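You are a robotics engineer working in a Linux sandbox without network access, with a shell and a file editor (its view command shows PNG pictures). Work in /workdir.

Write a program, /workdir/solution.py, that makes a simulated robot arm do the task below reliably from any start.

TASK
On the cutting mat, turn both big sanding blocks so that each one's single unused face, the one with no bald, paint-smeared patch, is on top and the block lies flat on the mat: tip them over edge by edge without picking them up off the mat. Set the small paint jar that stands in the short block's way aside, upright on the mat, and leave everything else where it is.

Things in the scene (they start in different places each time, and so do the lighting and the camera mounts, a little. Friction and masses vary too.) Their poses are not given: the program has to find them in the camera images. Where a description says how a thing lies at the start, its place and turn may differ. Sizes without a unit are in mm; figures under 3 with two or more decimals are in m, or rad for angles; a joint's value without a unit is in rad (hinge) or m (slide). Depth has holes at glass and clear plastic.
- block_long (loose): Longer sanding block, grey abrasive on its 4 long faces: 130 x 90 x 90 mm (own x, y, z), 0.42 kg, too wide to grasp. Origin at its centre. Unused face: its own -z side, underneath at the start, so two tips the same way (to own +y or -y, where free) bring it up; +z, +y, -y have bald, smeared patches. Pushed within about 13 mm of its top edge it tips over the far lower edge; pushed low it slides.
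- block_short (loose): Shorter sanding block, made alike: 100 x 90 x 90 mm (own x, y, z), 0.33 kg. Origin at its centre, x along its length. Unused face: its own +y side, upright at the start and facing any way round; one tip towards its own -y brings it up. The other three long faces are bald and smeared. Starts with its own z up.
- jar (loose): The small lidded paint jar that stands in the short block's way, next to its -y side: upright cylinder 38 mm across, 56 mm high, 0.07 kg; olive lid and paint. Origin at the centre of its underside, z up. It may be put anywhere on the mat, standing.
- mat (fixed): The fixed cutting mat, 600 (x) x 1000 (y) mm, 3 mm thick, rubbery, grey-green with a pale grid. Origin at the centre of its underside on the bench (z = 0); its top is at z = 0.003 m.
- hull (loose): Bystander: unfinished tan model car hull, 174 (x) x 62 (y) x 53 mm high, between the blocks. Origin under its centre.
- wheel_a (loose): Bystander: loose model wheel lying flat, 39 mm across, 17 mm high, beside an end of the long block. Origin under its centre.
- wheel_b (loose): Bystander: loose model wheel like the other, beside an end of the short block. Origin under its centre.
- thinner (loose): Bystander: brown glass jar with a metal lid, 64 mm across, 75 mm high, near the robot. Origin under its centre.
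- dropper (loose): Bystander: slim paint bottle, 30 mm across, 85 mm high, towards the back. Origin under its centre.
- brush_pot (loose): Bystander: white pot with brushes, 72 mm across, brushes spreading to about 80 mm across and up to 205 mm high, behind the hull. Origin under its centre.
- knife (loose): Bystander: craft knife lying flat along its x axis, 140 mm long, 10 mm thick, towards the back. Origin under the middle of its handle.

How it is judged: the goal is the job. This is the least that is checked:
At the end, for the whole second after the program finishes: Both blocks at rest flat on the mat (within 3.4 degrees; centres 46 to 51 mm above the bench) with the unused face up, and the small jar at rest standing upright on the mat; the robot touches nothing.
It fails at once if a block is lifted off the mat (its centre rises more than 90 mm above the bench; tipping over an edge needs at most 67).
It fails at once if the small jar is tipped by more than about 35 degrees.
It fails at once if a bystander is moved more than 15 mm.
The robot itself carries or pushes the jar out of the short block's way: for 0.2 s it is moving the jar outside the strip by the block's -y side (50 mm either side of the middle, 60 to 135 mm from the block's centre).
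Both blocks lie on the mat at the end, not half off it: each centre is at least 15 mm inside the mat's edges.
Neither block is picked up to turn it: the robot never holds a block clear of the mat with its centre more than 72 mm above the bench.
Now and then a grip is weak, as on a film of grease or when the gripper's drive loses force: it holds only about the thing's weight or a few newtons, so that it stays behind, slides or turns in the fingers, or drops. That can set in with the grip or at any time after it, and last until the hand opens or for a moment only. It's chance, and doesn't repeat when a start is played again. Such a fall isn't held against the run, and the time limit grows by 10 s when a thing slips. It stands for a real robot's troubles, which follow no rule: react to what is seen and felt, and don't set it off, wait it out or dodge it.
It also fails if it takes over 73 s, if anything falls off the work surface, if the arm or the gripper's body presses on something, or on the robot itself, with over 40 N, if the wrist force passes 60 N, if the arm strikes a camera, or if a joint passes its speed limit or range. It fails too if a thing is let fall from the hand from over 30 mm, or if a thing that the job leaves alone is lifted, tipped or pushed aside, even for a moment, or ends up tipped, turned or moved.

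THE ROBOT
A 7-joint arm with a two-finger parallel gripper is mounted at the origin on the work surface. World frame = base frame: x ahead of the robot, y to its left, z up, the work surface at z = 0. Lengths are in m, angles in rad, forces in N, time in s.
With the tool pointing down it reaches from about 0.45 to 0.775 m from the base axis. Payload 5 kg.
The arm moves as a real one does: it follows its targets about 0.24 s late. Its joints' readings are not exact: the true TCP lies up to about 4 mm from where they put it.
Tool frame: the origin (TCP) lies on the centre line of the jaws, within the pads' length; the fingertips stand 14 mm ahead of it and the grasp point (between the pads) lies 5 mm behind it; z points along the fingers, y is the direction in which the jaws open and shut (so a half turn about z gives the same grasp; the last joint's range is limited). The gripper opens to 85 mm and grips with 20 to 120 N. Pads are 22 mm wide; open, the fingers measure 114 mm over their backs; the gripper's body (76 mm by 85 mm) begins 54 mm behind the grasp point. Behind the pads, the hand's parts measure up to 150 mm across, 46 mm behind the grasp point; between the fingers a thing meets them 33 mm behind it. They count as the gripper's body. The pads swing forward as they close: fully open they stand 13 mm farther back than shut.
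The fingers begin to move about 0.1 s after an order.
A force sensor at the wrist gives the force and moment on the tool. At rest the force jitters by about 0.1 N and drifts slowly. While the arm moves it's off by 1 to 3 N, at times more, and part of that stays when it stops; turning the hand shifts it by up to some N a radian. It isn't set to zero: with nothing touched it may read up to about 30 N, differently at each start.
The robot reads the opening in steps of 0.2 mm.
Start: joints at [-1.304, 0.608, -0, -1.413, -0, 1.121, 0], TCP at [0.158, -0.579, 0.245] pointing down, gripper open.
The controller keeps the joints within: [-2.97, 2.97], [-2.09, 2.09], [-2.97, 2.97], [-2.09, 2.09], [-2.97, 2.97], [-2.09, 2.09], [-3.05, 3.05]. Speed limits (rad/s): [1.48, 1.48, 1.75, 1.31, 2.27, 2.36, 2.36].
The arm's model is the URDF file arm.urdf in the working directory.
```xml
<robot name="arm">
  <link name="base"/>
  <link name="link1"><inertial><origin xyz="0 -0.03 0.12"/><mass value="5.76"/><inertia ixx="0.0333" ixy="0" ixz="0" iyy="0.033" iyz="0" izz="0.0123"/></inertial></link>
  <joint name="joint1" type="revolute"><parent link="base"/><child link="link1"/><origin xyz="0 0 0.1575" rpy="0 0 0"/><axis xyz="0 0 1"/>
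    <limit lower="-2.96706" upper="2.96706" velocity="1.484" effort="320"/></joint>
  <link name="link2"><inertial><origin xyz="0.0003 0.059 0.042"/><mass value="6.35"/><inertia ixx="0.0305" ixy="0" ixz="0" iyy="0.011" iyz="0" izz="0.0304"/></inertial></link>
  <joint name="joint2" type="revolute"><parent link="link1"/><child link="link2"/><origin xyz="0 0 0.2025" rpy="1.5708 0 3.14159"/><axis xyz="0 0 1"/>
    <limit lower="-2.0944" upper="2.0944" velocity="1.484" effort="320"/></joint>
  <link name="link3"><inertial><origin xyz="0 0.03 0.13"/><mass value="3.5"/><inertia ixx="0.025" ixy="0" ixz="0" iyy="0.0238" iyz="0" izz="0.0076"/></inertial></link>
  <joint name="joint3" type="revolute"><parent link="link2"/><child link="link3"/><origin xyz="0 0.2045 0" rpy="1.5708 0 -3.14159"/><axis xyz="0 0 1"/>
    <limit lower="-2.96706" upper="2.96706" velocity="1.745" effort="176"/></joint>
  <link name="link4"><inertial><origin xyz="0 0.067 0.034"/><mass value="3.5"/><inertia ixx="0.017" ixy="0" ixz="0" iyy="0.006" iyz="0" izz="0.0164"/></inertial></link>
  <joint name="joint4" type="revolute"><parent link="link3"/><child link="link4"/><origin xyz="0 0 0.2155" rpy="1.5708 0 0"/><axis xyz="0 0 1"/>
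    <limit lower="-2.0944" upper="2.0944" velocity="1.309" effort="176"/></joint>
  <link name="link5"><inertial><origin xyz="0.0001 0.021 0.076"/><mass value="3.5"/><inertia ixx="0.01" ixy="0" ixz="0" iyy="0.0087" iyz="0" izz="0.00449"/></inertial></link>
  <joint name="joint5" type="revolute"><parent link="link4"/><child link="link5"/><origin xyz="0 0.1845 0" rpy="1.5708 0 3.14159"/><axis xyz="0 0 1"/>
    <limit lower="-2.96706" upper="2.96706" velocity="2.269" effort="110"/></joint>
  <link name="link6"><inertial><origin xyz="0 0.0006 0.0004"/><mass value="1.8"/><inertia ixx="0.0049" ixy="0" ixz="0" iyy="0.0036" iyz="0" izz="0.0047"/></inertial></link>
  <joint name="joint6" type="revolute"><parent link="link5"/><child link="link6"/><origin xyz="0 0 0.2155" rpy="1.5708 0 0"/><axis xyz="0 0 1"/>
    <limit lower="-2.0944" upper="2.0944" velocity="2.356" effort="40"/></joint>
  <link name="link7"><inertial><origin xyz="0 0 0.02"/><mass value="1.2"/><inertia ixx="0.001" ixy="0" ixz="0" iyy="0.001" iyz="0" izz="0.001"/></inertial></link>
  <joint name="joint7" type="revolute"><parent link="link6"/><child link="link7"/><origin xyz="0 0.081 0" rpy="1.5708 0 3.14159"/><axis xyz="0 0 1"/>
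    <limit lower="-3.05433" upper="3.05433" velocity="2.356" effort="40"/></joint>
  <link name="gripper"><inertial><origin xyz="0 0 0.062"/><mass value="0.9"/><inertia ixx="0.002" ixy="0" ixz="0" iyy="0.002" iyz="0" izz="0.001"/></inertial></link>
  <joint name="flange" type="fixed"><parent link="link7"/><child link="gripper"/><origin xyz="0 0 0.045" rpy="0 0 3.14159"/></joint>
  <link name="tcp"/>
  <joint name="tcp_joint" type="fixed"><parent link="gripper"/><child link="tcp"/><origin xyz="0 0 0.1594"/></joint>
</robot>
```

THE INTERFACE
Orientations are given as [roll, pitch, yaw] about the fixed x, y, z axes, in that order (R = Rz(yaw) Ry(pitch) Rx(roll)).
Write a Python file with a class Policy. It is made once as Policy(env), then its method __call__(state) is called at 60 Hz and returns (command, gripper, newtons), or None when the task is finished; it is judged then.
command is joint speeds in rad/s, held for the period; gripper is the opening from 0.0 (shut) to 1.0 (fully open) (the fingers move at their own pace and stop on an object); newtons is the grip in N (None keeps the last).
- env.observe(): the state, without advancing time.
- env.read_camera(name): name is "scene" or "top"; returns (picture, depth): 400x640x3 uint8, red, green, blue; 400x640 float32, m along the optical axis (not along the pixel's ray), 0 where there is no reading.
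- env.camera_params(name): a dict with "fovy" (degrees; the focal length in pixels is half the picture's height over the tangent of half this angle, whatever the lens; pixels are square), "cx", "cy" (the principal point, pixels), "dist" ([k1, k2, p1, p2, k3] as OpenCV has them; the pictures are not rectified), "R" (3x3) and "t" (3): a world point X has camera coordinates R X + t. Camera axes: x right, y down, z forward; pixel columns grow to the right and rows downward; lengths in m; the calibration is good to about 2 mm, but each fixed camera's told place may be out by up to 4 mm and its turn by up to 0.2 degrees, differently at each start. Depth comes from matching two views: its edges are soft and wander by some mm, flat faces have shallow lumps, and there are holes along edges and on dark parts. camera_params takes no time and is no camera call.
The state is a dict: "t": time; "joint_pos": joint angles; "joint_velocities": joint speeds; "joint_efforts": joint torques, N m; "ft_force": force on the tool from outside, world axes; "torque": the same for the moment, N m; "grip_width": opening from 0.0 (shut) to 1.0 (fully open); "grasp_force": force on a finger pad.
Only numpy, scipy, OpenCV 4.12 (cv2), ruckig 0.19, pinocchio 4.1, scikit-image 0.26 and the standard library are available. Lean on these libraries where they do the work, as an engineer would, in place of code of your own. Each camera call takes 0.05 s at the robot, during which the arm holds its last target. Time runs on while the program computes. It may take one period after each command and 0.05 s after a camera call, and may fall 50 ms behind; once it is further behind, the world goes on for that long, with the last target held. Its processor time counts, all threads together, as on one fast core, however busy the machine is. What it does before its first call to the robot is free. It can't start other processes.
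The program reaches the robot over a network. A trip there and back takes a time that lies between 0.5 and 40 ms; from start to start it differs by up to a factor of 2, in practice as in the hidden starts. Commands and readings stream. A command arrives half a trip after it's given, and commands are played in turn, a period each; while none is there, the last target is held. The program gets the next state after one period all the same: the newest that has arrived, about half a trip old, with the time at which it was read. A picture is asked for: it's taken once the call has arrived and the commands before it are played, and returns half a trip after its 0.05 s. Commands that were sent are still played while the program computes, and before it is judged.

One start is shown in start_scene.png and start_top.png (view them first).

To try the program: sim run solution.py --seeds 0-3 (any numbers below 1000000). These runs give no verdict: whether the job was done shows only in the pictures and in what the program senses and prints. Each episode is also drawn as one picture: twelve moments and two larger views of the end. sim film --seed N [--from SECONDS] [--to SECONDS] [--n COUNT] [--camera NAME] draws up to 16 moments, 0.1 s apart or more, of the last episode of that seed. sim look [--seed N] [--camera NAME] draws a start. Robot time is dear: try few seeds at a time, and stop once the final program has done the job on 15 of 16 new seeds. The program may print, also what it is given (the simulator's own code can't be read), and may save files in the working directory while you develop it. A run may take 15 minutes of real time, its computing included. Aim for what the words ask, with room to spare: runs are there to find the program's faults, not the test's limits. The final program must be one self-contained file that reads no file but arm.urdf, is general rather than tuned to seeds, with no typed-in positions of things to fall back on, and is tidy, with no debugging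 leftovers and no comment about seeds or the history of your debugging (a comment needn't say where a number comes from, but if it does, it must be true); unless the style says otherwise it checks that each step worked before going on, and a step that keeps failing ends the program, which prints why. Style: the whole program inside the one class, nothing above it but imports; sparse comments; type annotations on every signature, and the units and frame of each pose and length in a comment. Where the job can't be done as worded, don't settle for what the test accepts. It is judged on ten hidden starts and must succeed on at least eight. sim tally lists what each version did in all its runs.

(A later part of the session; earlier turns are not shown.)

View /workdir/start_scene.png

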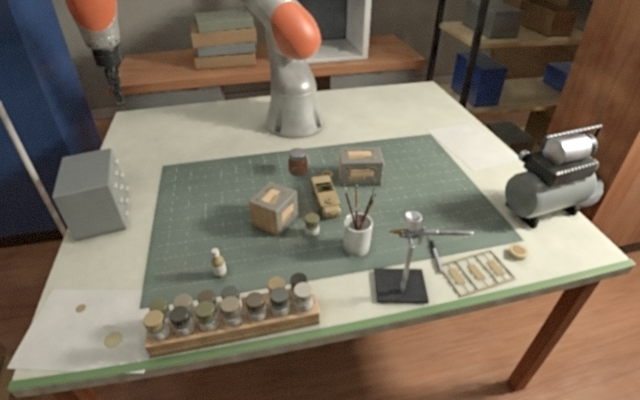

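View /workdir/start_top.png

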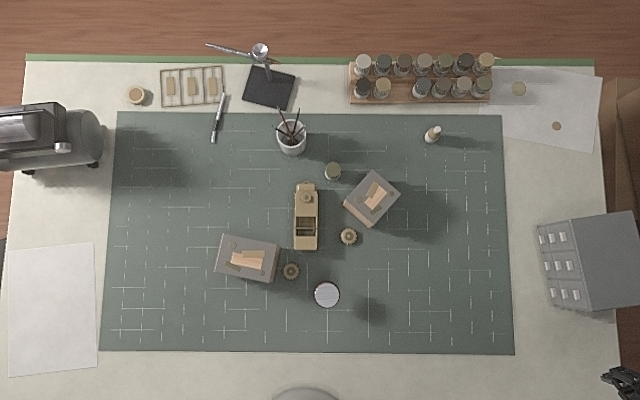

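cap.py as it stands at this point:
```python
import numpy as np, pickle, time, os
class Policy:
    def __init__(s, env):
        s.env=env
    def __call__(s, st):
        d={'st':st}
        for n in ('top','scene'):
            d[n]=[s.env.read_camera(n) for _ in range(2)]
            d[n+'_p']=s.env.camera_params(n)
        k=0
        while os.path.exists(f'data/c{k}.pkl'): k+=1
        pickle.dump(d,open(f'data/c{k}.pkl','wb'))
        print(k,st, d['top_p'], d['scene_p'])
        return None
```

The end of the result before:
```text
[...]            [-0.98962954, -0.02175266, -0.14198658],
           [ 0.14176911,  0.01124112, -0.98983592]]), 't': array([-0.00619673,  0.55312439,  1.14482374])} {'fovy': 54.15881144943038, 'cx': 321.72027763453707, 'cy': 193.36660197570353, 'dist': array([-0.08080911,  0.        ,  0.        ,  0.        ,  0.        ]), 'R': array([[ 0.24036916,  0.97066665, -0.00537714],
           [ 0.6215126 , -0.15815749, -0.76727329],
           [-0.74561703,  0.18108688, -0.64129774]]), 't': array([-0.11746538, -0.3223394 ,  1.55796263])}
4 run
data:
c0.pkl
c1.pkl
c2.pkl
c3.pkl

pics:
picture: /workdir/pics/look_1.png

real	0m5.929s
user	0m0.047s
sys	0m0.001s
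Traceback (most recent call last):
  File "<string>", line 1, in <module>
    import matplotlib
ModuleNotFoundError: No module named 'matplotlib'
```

```bash
cd /workdir; sed -i "s/print(k,st.*/print(k)/" cap.py; sim run cap.py --seeds 4-11 | grep -A3 seed | grep -v peaks| tr '\n' ' '
cat > v.py <<'E'
import pickle,cv2,numpy as np
ims=[pickle.load(open(f'data/c{k}.pkl','rb'))['top'][0][0][60:380,80:560,::-1] for k in range(12)]
cv2.imwrite('pics/all.png',np.vstack([np.hstack(ims[i*3:i*3+3]) for i in range(4)]))
E
python v.py
```

View /workdir/pics/all.png

```text
seed 4: ran (1.6 s)   printed:     6 seed 5: ran (1.57 s)   printed:     4 seed 6: ran (1.61 s)   printed:     5 seed 7: ran (1.62 s)   printed:     6 seed 8: ran (1.57 s)   printed:     7 seed 9: ran (1.62 s)   printed:     8 seed 10: ran (1.62 s)   printed:     9 seed 11: ran (1.57 s)   printed:     10 
Traceback (most recent call last):
  File "/workdir/v.py", line 2, in <module>
    ims=[pickle.load(open(f'data/c{k}.pkl','rb'))['top'][0][0][60:380,80:560,::-1] for k in range(12)]
                     ~~~~^^^^^^^^^^^^^^^^^^^^^^^
FileNotFoundError: [Errno 2] No such file or directory: 'data/c11.pkl'
```

```text
The path /workdir/pics/all.png does not exist. Please provide a valid path.
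```

```bash
cd /workdir; sed -i 's/c{k}.pkl/c{min(k,10)}.pkl/' v.py; python v.py
```

View /workdir/pics/all.png

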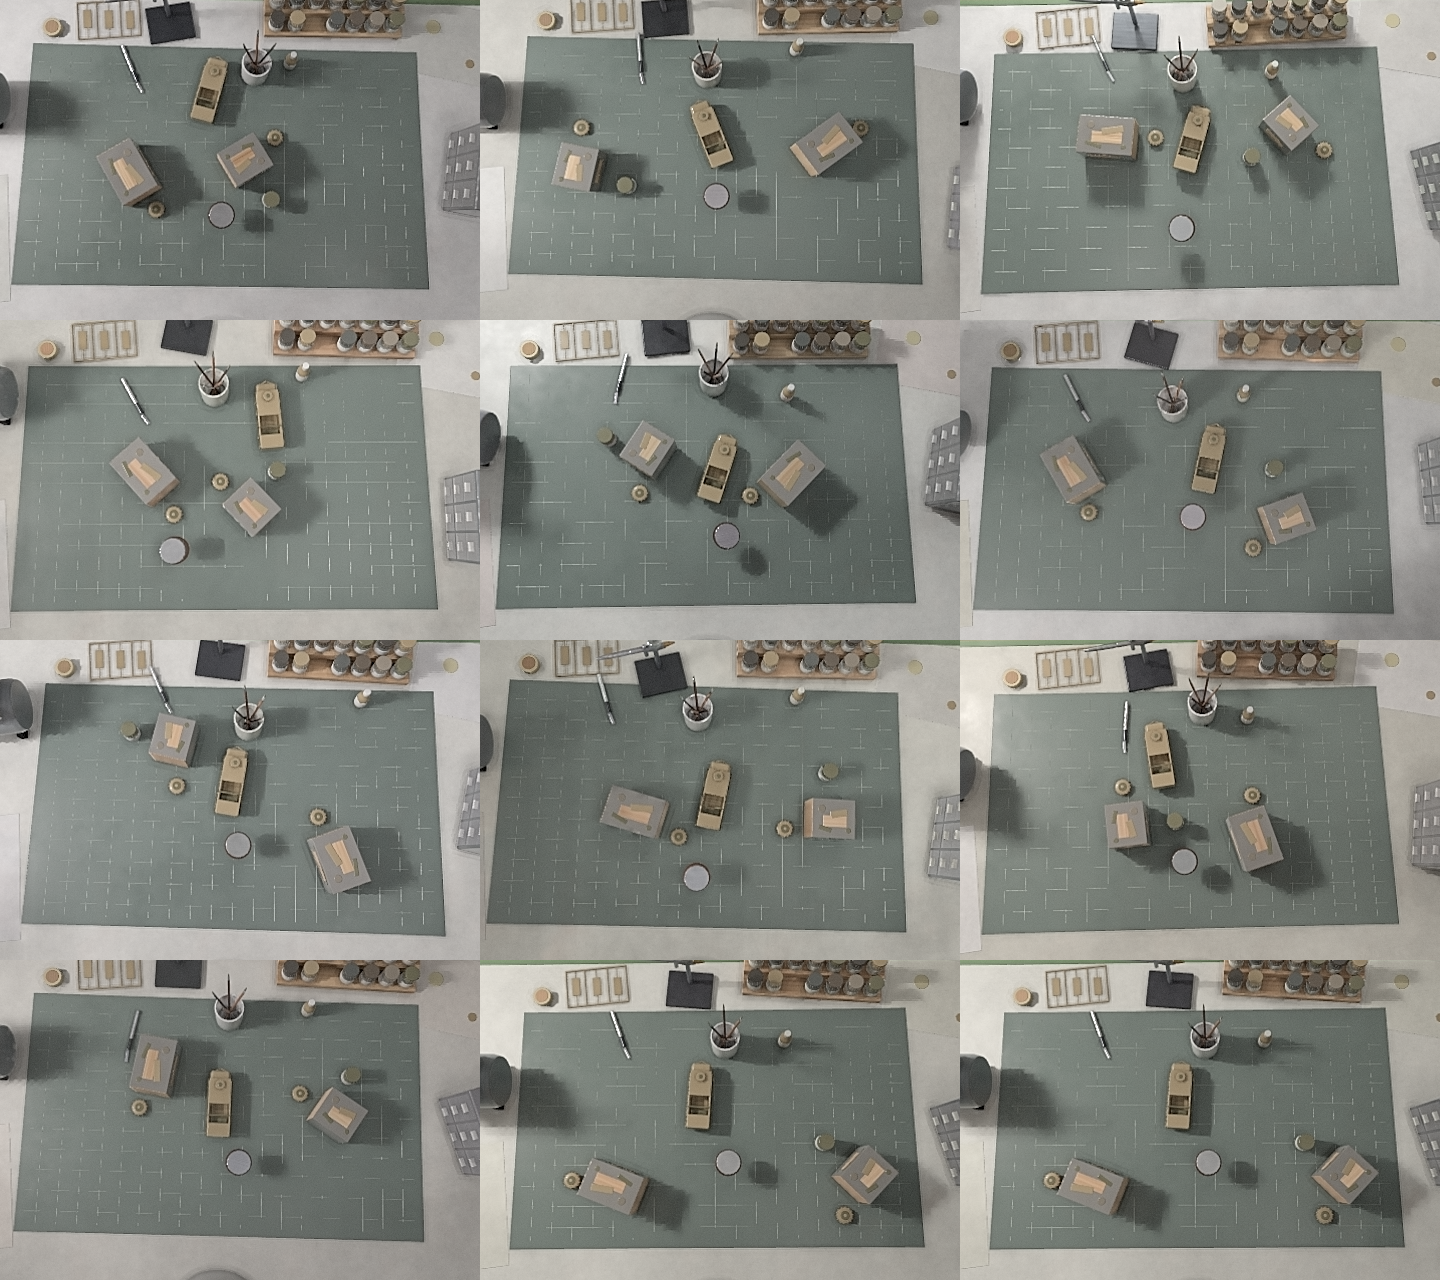

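```bash
cd /workdir; cat > lib.py <<'E'
import pickle,cv2,numpy as np
def load(k): return pickle.load(open(f'data/c{k}.pkl','rb'))
def cloud(dep,p):
    f=200/np.tan(np.radians(p['fovy'])/2)
    K=np.array([[f,0,p['cx']],[0,f,p['cy']],[0,0,1]])
    u,v=np.meshgrid(np.arange(640.),np.arange(400.))
    n=cv2.undistortPoints(np.stack([u,v],-1).reshape(-1,1,2),K,p['dist']).reshape(400,640,2)
    c=np.dstack([n,np.ones((400,640))])*dep[...,None]
    return (c-p['t'])@p['R']
E
cat > v2.py <<'E'
from lib import *
rows=[]
for k in (0,8):
  d=load(k)
  r=[]
  for n in ('top','scene'):
    im,dep=d[n][0]; P=cloud(dep,d[n+'_p'])
    h=cv2.applyColorMap(np.clip((P[...,2]+.01)/.12*255,0,255).astype(np.uint8),cv2.COLORMAP_TURBO); h[dep==0]=0
    sl=(slice(80,330),slice(150,450))
    r+= [cv2.resize(np.hstack([im[...,::-1][sl],h[sl]]),None,fx=3,fy=3,interpolation=0)]
    dd=dep-d[n][1][1]; m=(dep>0)&(d[n][1][1]>0); print(n,np.std(dd[m]),np.median(abs(dd[m])), -d[n+'_p']['R'].T@d[n+'_p']['t'])
  cv2.imwrite(f'pics/h{k}.png',np.vstack(r))
E
python v2.py
```

View /workdir/pics/h0.png

View /workdir/pics/h8.png

```text
top 0.005748826 0.0027194023 [0.37196848 0.00989071 1.21034183]
scene 0.007779795 0.0031614304 [ 1.39164346 -0.20319483  0.75003376]
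top 0.005670857 0.0027406216 [ 0.37035365 -0.00918017  1.21097303]
scene 0.007979412 0.003085494 [ 1.38046343 -0.20179821  0.73594749]
```

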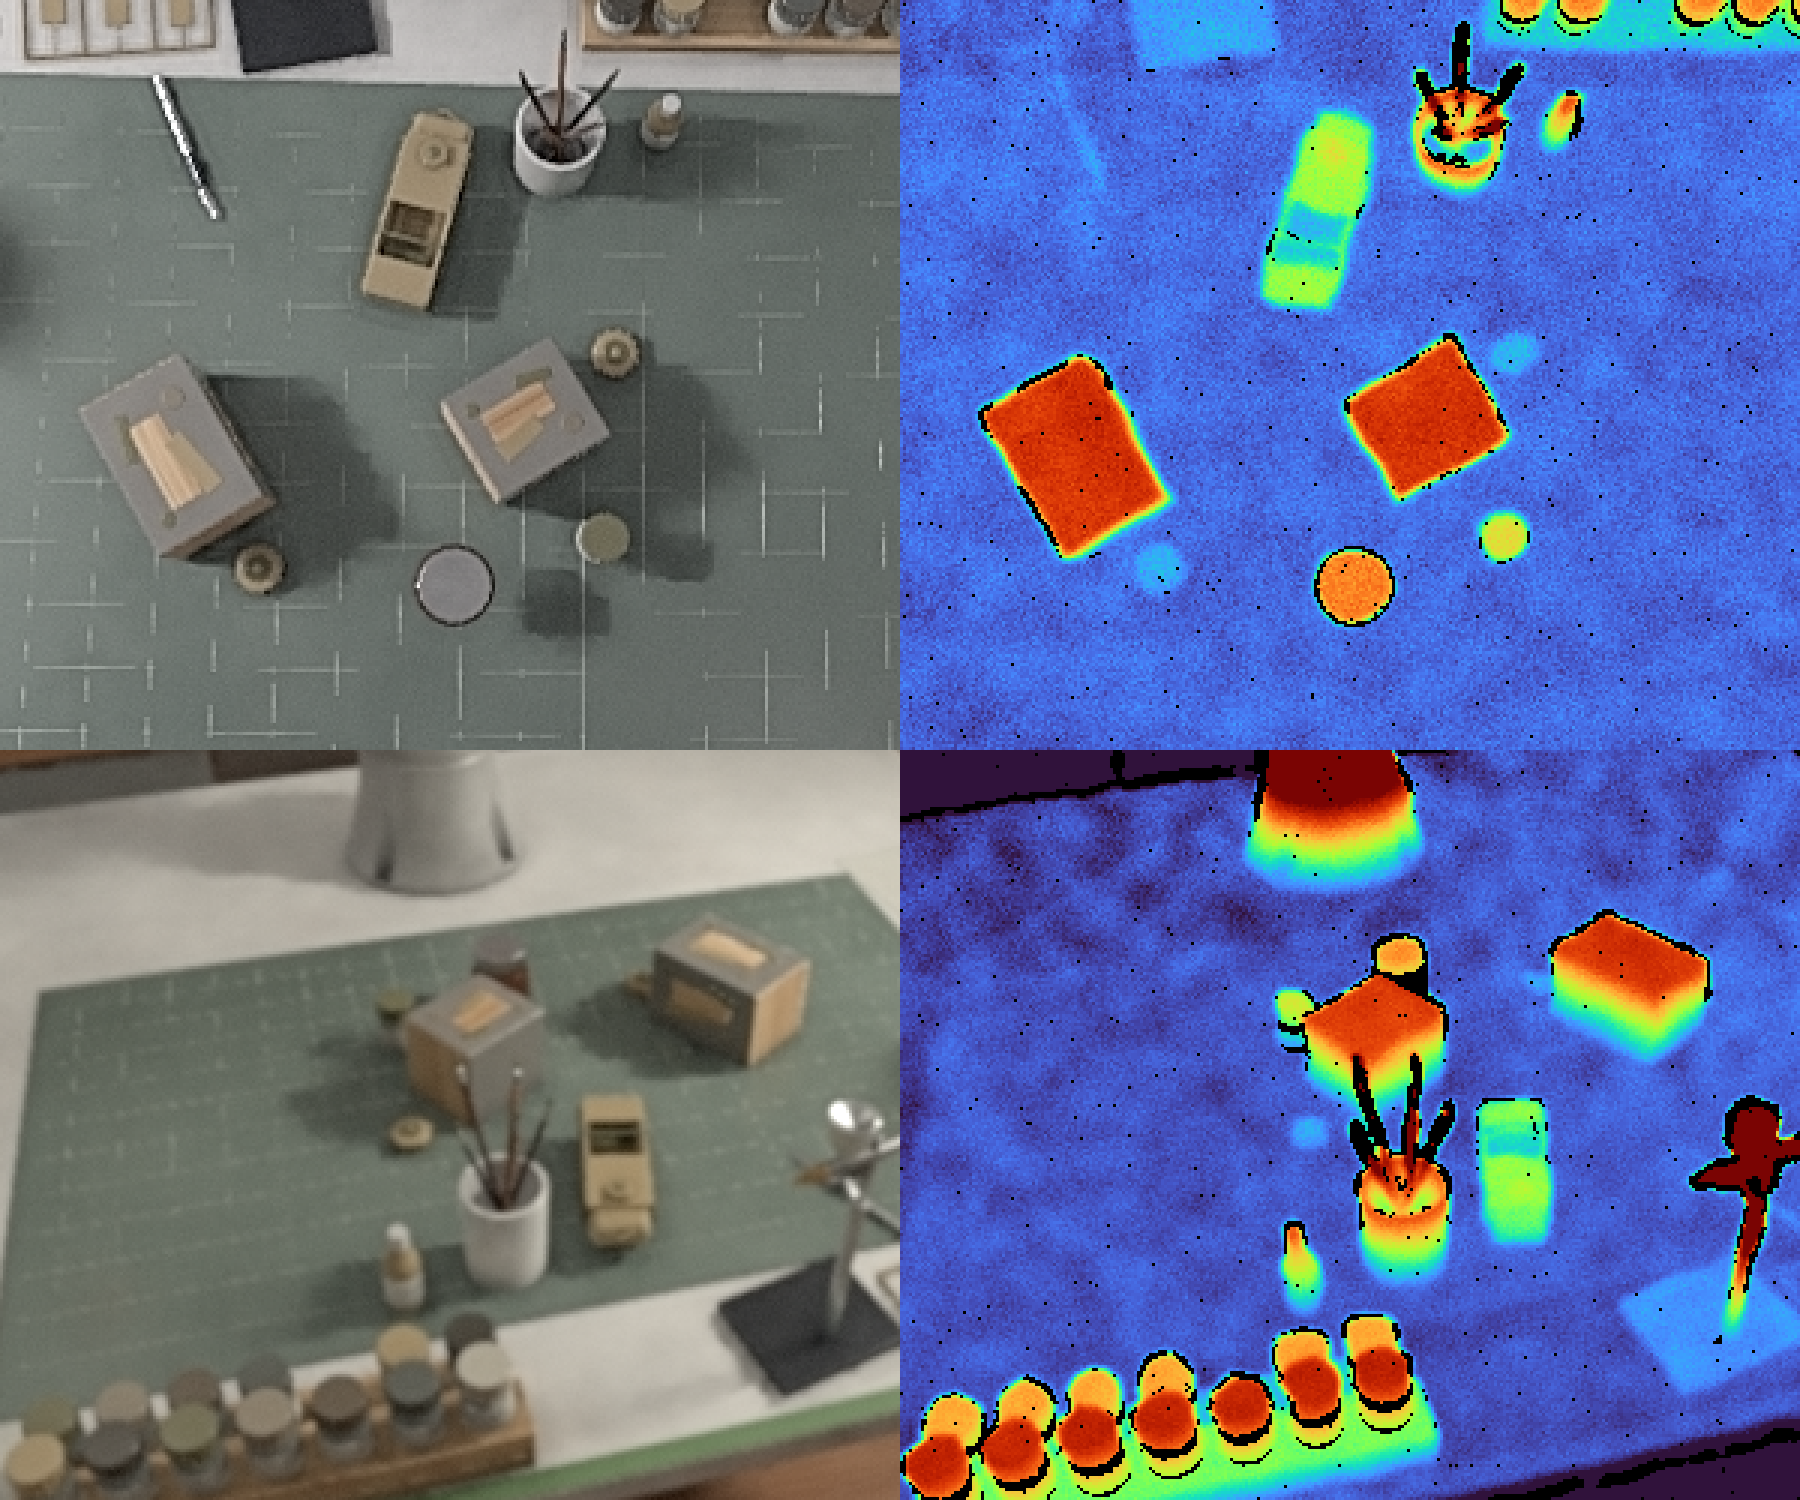

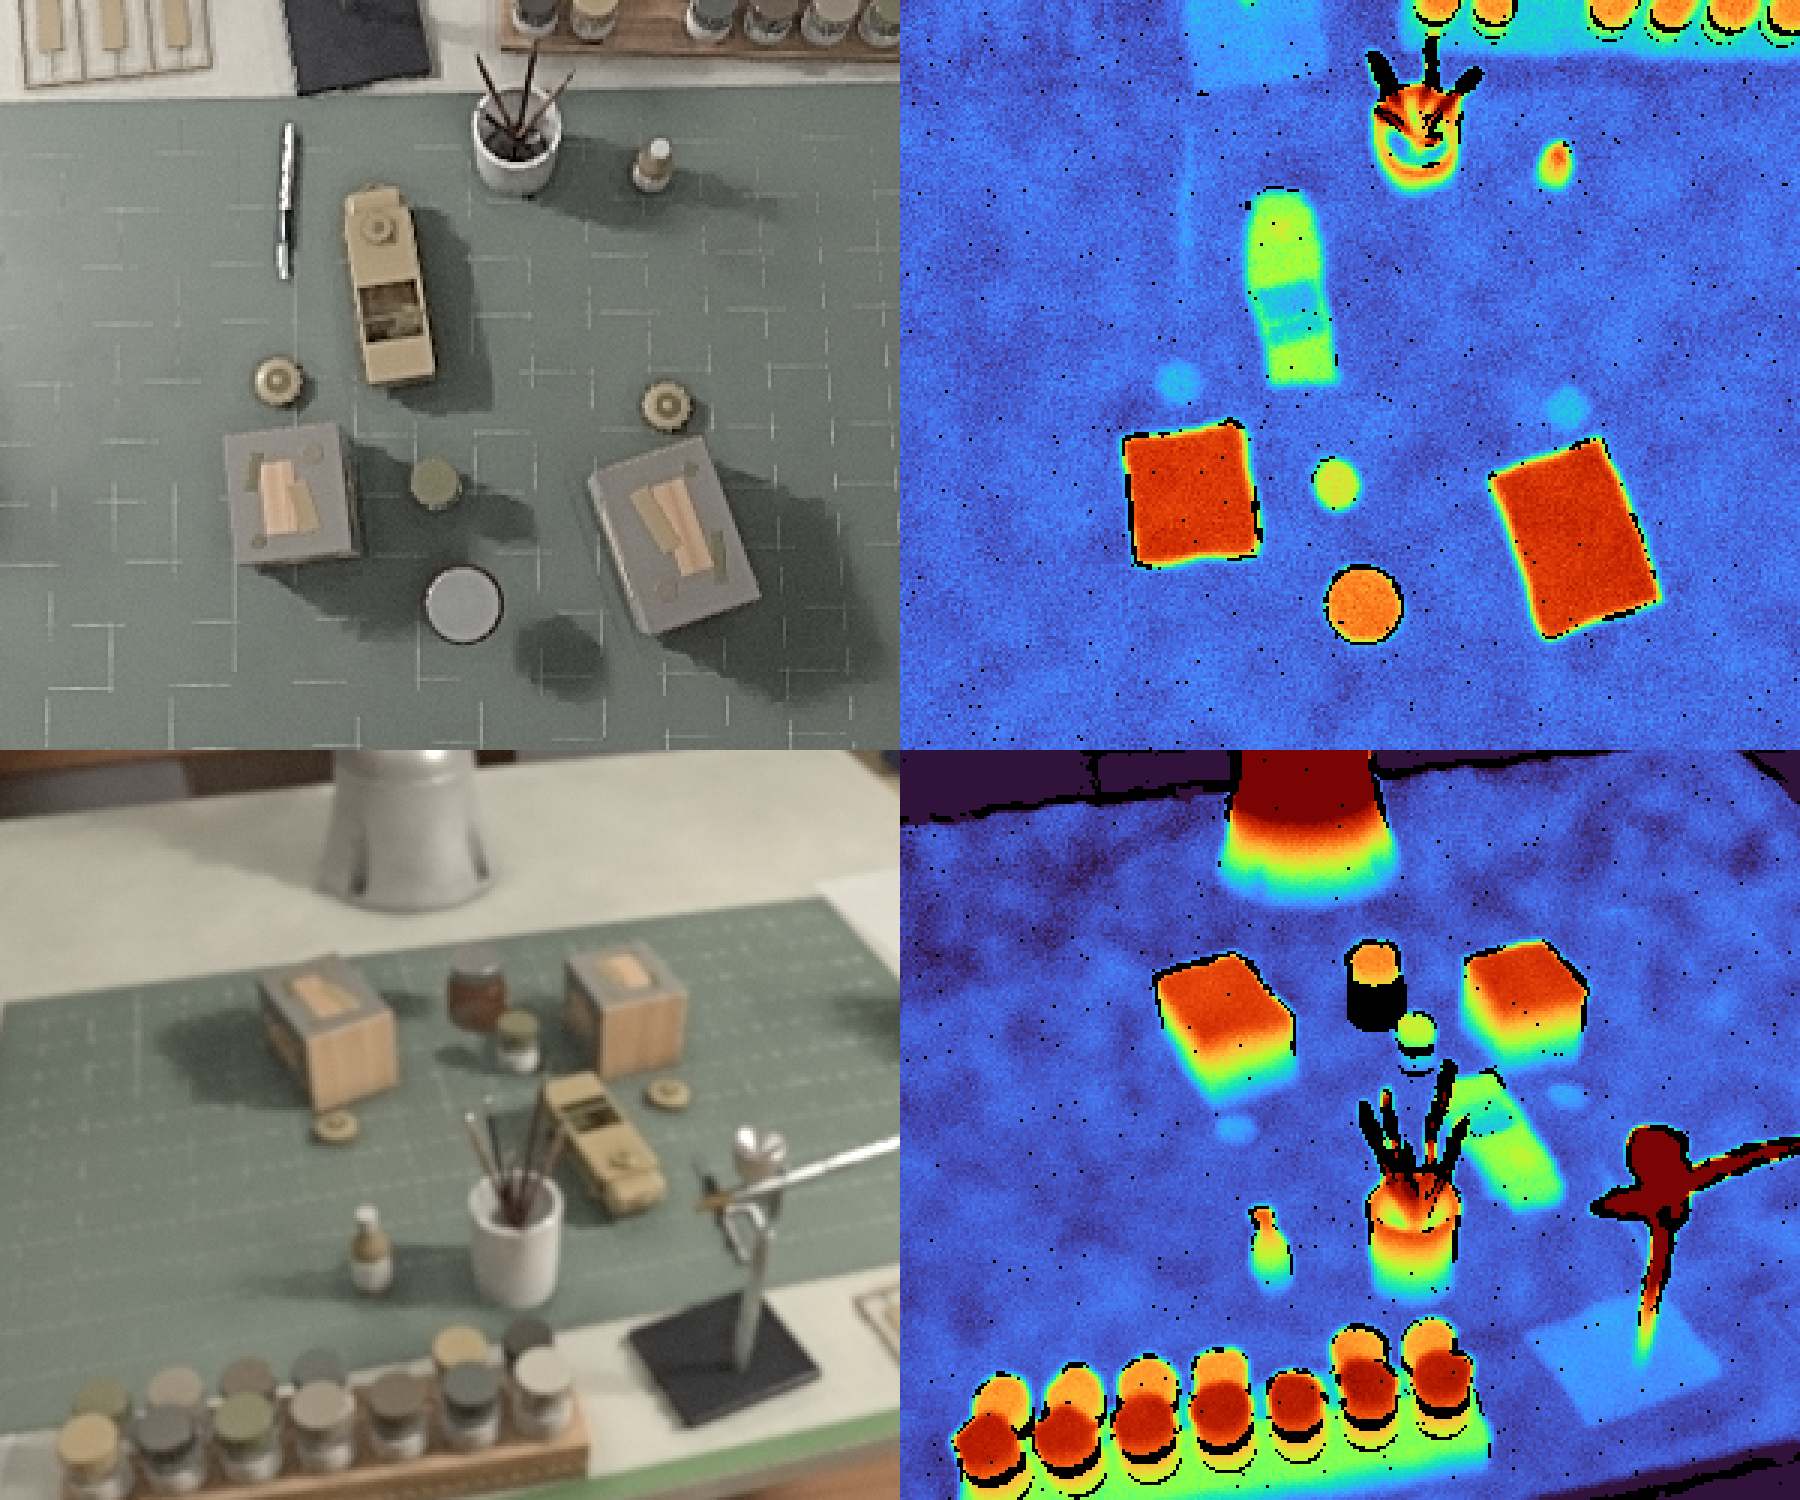

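```bash
cd /workdir; cat > v3.py <<'E'
from lib import *
from scipy import ndimage as ni
RES=.0025; X0,Y0=.15,-.6; NX,NY=320,480
def proj(P,p):
    f=200/np.tan(np.radians(p['fovy'])/2)
    K=np.array([[f,0,p['cx']],[0,f,p['cy']],[0,0,1]])
    return cv2.projectPoints(P.reshape(-1,3),cv2.Rodrigues(p['R'])[0],p['t'],K,p['dist'])[0].reshape(P.shape[:-1]+(2,)).astype(np.float32)
gx,gy=np.meshgrid(X0+RES*np.arange(NX),Y0+RES*np.arange(NY),indexing='ij')
out=[]
for k in range(11):
    d=load(k); p=d['top_p']; im=d['top'][0][0]; dep=np.where((d['top'][0][1]>0)&(d['top'][1][1]>0),(d['top'][0][1]+d['top'][1][1])/2,0)
    P=cloud(dep,p)
    uv=proj(np.dstack([gx,gy,gx*0+.003]),p); o=cv2.remap(im,uv,None,1)[...,::-1].copy()
    z=ni.median_filter(np.where(dep>0,P[...,2],0),3)
    lab,n=ni.label(ni.binary_opening((z>.08)&(z<.105),iterations=2))
    for i in range(1,n+1):
        q=P[(lab==i)&(dep>0)]
        if len(q)<800 or abs(q[:,1].mean())>.5 or q[:,0].mean()>.85: continue
        (cx,cy),(w,h),a=cv2.minAreaRect(q[:,:2].astype(np.float32))
        print(k,np.round([cx,cy,w,h,a,np.median(q[:,2]),np.hypot(cx,cy)],3))
        if w<h: w,h,a=h,w,a+90
        L=w>.115
        for rect in ([((cx,cy),(.13,.09),a),((cx,cy),(.13,.45),a)] if L else [((cx,cy),(.1,.09),a),((cx,cy),(.1,.27),a)]):
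            b=cv2.boxPoints(rect); cv2.polylines(o,[np.round(np.c_[(b[:,1]-Y0)/RES,(b[:,0]-X0)/RES]).astype(np.int32)],True,(0,0,255))
    for r in (.45,.775): cv2.circle(o,(int(-Y0/RES),int(-X0/RES)),int(r/RES),(255,0,0))
    out.append(o[::-1,::-1])
out.append(out[-1]*0)
cv2.imwrite('pics/all.png',np.vstack([np.hstack(out[i*3:i*3+3]) for i in range(4)]))
E
python v3.py
```

View /workdir/pics/all.png

```text
0 [ 0.503 -0.048  0.087  0.098 31.992  0.094  0.505]
0 [ 0.471  0.225  0.128  0.091 32.037  0.095  0.522]
1 [ 0.526 -0.261  0.088  0.132 36.765  0.094  0.588]
1 [ 0.456  0.325  0.095  0.094 81.08   0.093  0.56 ]
2 [ 0.579 -0.237  0.097  0.088 40.165  0.091  0.626]
2 [ 0.559  0.199  0.131  0.089 84.094  0.091  0.594]
3 [ 0.521  0.187  0.134  0.088 43.063  0.099  0.554]
3 [ 0.439 -0.062  0.099  0.087 44.48   0.099  0.444]
4 [ 0.566  0.138  0.092  0.097 56.87   0.093  0.583]
4 [ 0.506 -0.199  0.091  0.132 43.118  0.093  0.544]
5 [ 0.529  0.262  0.132  0.091 33.28   0.094  0.59 ]
5 [ 0.419 -0.241  0.087  0.104 18.989  0.096  0.484]
6 [ 0.642  0.149  0.09   0.101 77.222  0.092  0.659]
6 [ 0.366 -0.244  0.125  0.091 19.413  0.092  0.44 ]
7 [ 0.467  0.156  0.134  0.086 73.944  0.094  0.492]
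7 [ 4.6400e-01 -3.0500e-01  1.0000e-01  8.9000e-02  8.9078e+01  9.4000e-02
  5.5500e-01]
8 [0.452 0.144 0.097 0.091 6.023 0.093 0.475]
8 [ 0.412 -0.152  0.126  0.093 17.301  0.095  0.439]
9 [ 0.607  0.166  0.093  0.128 80.296  0.093  0.63 ]
9 [ 0.499 -0.276  0.1    0.09  56.307  0.092  0.57 ]
10 [ 0.369 -0.356  0.092  0.1   43.425  0.091  0.513]
10 [ 0.346  0.237  0.131  0.09  67.401  0.092  0.419]
```

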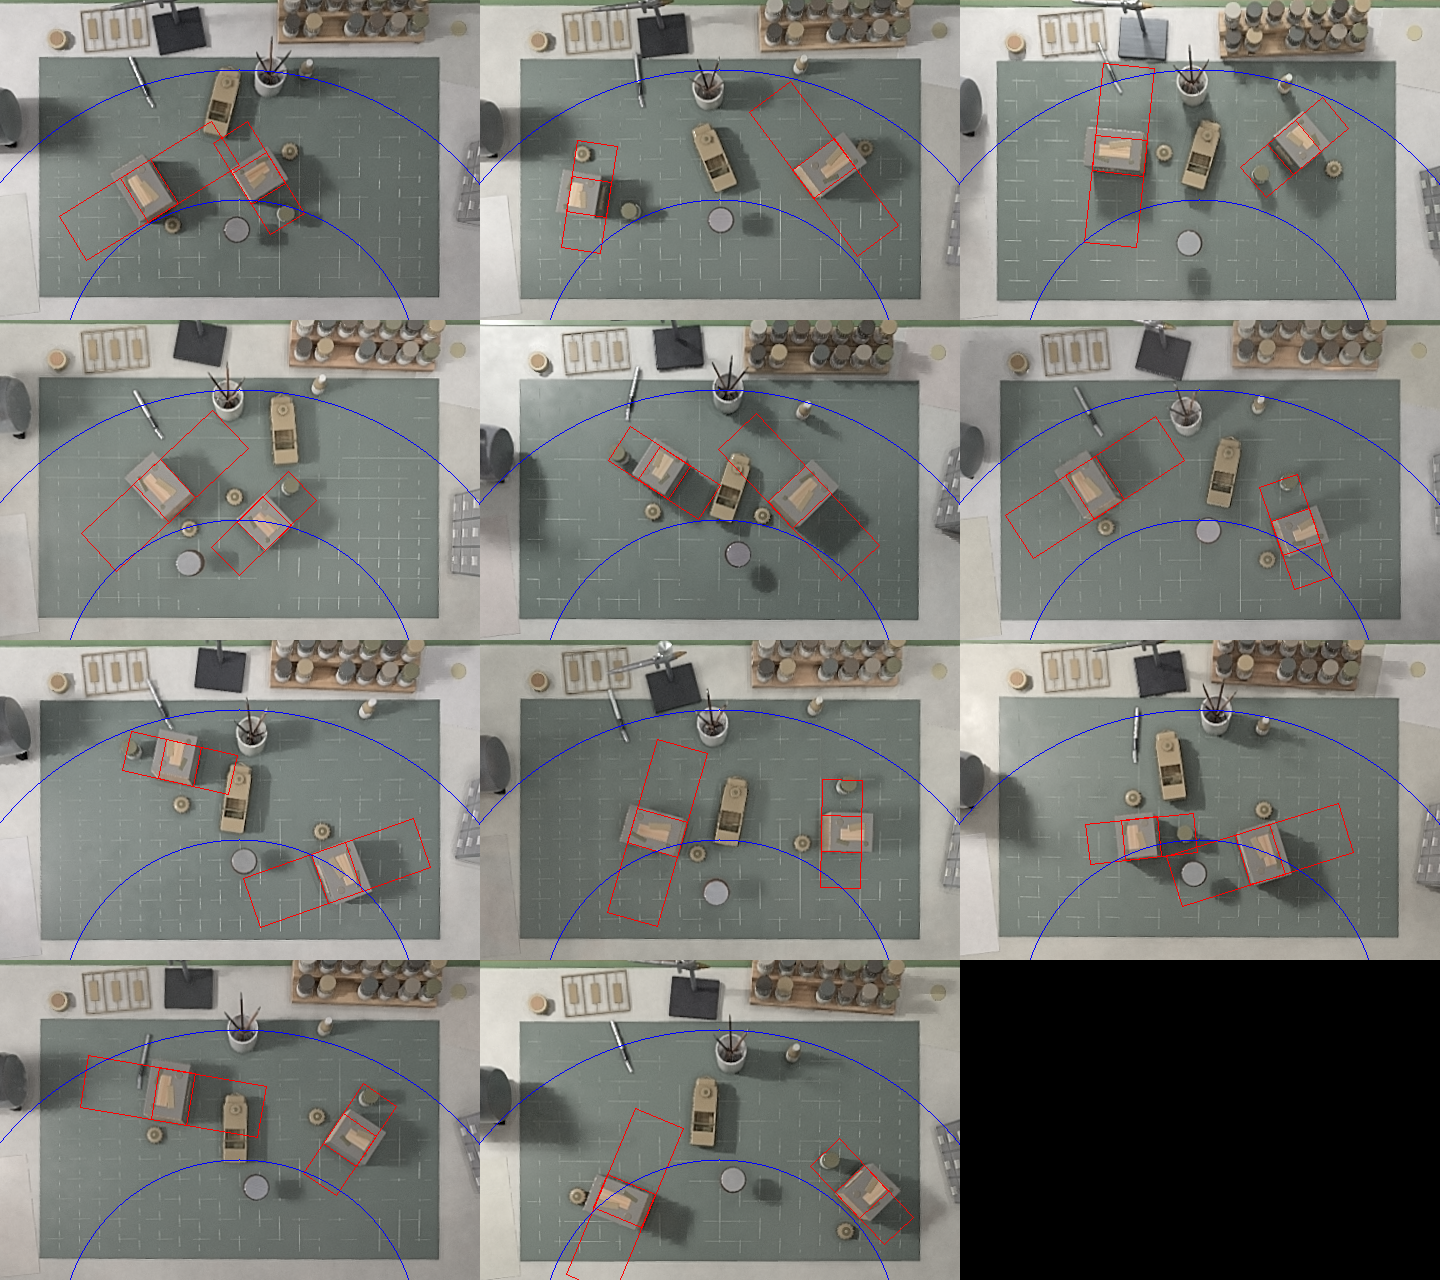

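```bash
cd /workdir; cat > cap.py <<'E'
import numpy as np, pickle
class Policy:
    def __init__(s, env):
        s.env=env
    def __call__(s, st):
        d={'st':st}
        for n,c in (('top',3),('scene',1)):
            d[n]=[s.env.read_camera(n) for _ in range(c)]
            d[n+'_p']=s.env.camera_params(n)
        k=int(abs(d['top_p']['t'][2])*1e9)
        pickle.dump(d,open(f'data/n{k}.pkl','wb'))
        print('KEY',k)
        return None
E
sim run cap.py --seeds 12-35 > cap.log; python - <<'E'
import re,os
t=open('cap.log').read()
for s,k in re.findall(r'seed (\d+):.*?KEY (\d+)',t,re.S): os.rename(f'data/n{k}.pkl',f'data/c{s}.pkl')
E
ls data; sed -i 's/for k in range(11)/for k in range(12,36)/; s/^out.append(out\[-1\]\*0)//; s/out\[i\*3:i\*3+3\]) for i in range(4)/out[i*4:i*4+4]) for i in range(6)/; s/^        print.*//' v3.py; python v3.py
```

View /workdir/pics/all.png

```text
c0.pkl
c1.pkl
c10.pkl
c12.pkl
c13.pkl
c14.pkl
c15.pkl
c16.pkl
c17.pkl
c18.pkl
c19.pkl
c2.pkl
c20.pkl
c21.pkl
c22.pkl
c23.pkl
c24.pkl
c25.pkl
c26.pkl
c27.pkl
c28.pkl
c29.pkl
c3.pkl
c30.pkl
c31.pkl
c32.pkl
c33.pkl
c34.pkl
c35.pkl
c4.pkl
c5.pkl
c6.pkl
c7.pkl
c8.pkl
c9.pkl
```

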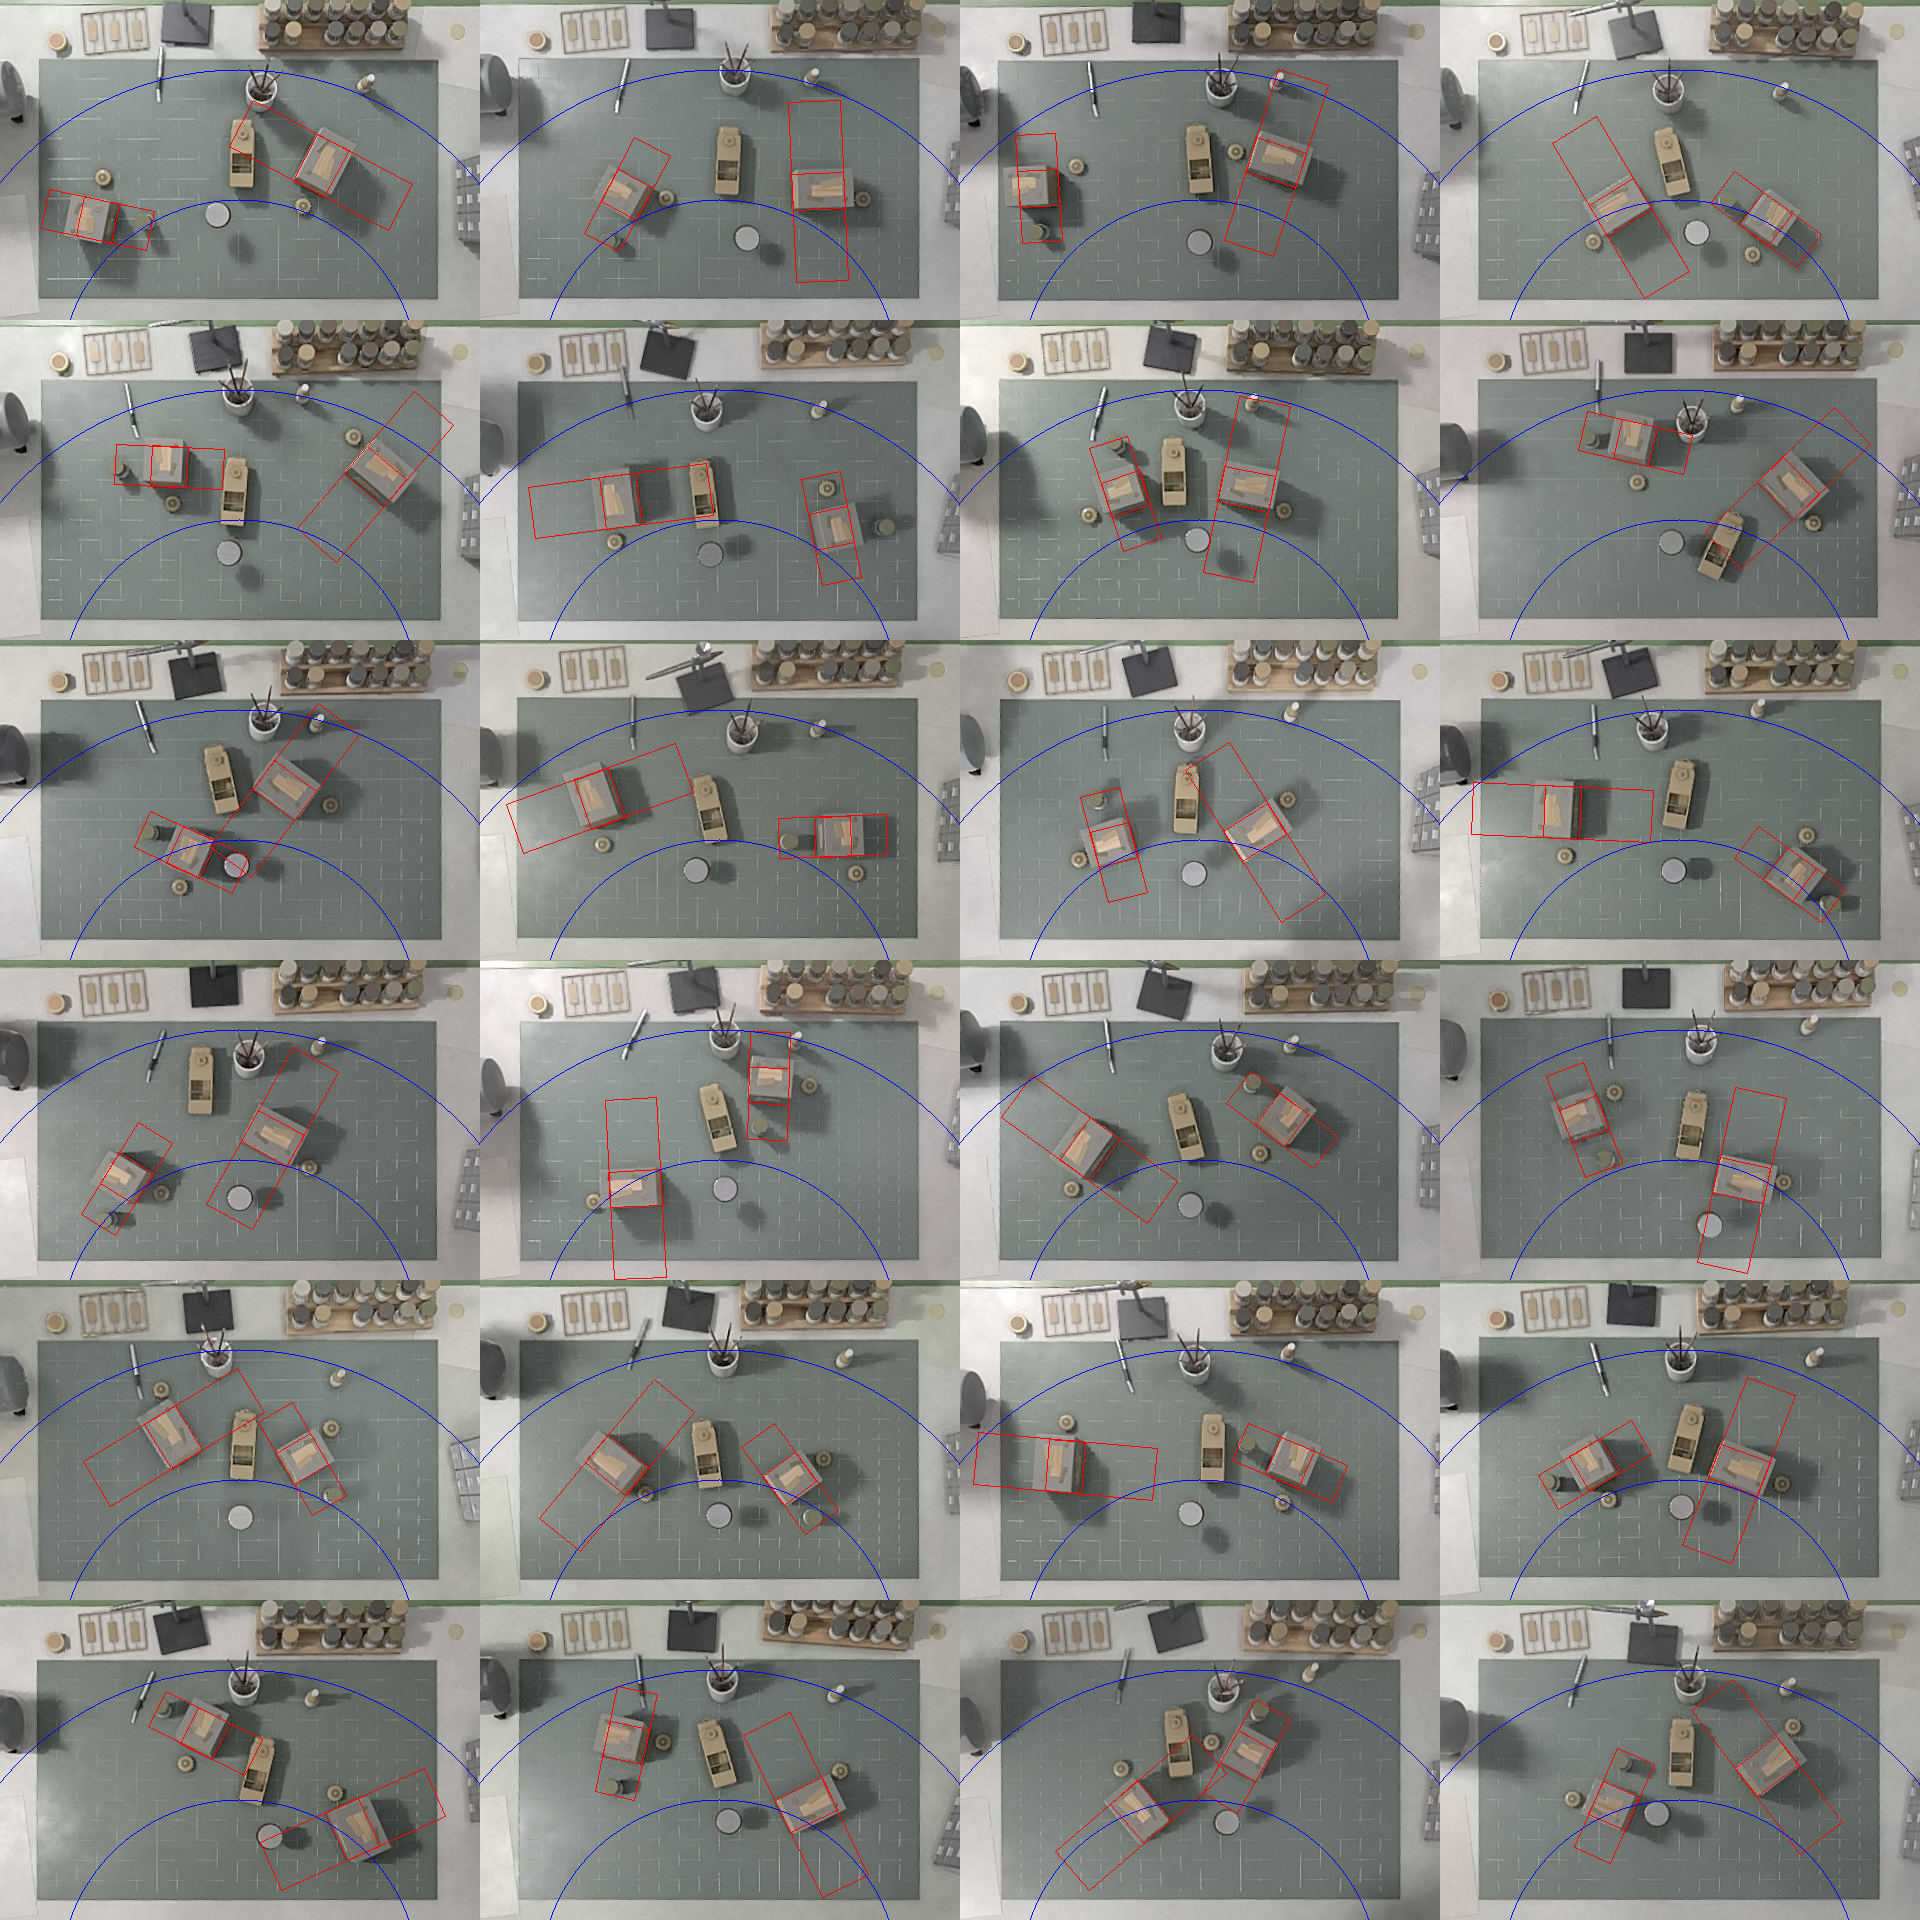

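```bash
cd /workdir; cat > v4.py <<'E'
from lib import *
from scipy import ndimage as ni
out=[]
for k in (9,17,29,19,34,12):
    d=load(k); p=d['top_p']; im=np.mean([f[0] for f in d['top']],0).astype(np.float32); D=np.array([f[1] for f in d['top']]); n=(D>0).sum(0); dep=D.sum(0)/np.maximum(n,1)
    P=cloud(dep,p); z=np.where(n>0,P[...,2],.003).astype(np.float32)
    zc=np.clip(z,-.005,.012)
    r=cv2.GaussianBlur(zc,(0,0),1.3)-ni.median_filter(cv2.GaussianBlur(zc,(0,0),1.3),21)
    g=cv2.GaussianBlur(im,(0,0),1.0); ch=(g[...,1]-g[...,0])/g.sum(-1)
    sl=(slice(80,360),slice(90,550))
    out.append(np.hstack([im[sl][...,::-1].astype(np.uint8),cv2.applyColorMap(np.clip(r[sl]*255/.006+40,0,255).astype(np.uint8),cv2.COLORMAP_TURBO),cv2.applyColorMap(np.clip(ch[sl]*2000+100,0,255).astype(np.uint8),cv2.COLORMAP_TURBO)]))
cv2.imwrite('pics/all.png',np.vstack(out))
E
python v4.py
```

View /workdir/pics/all.png

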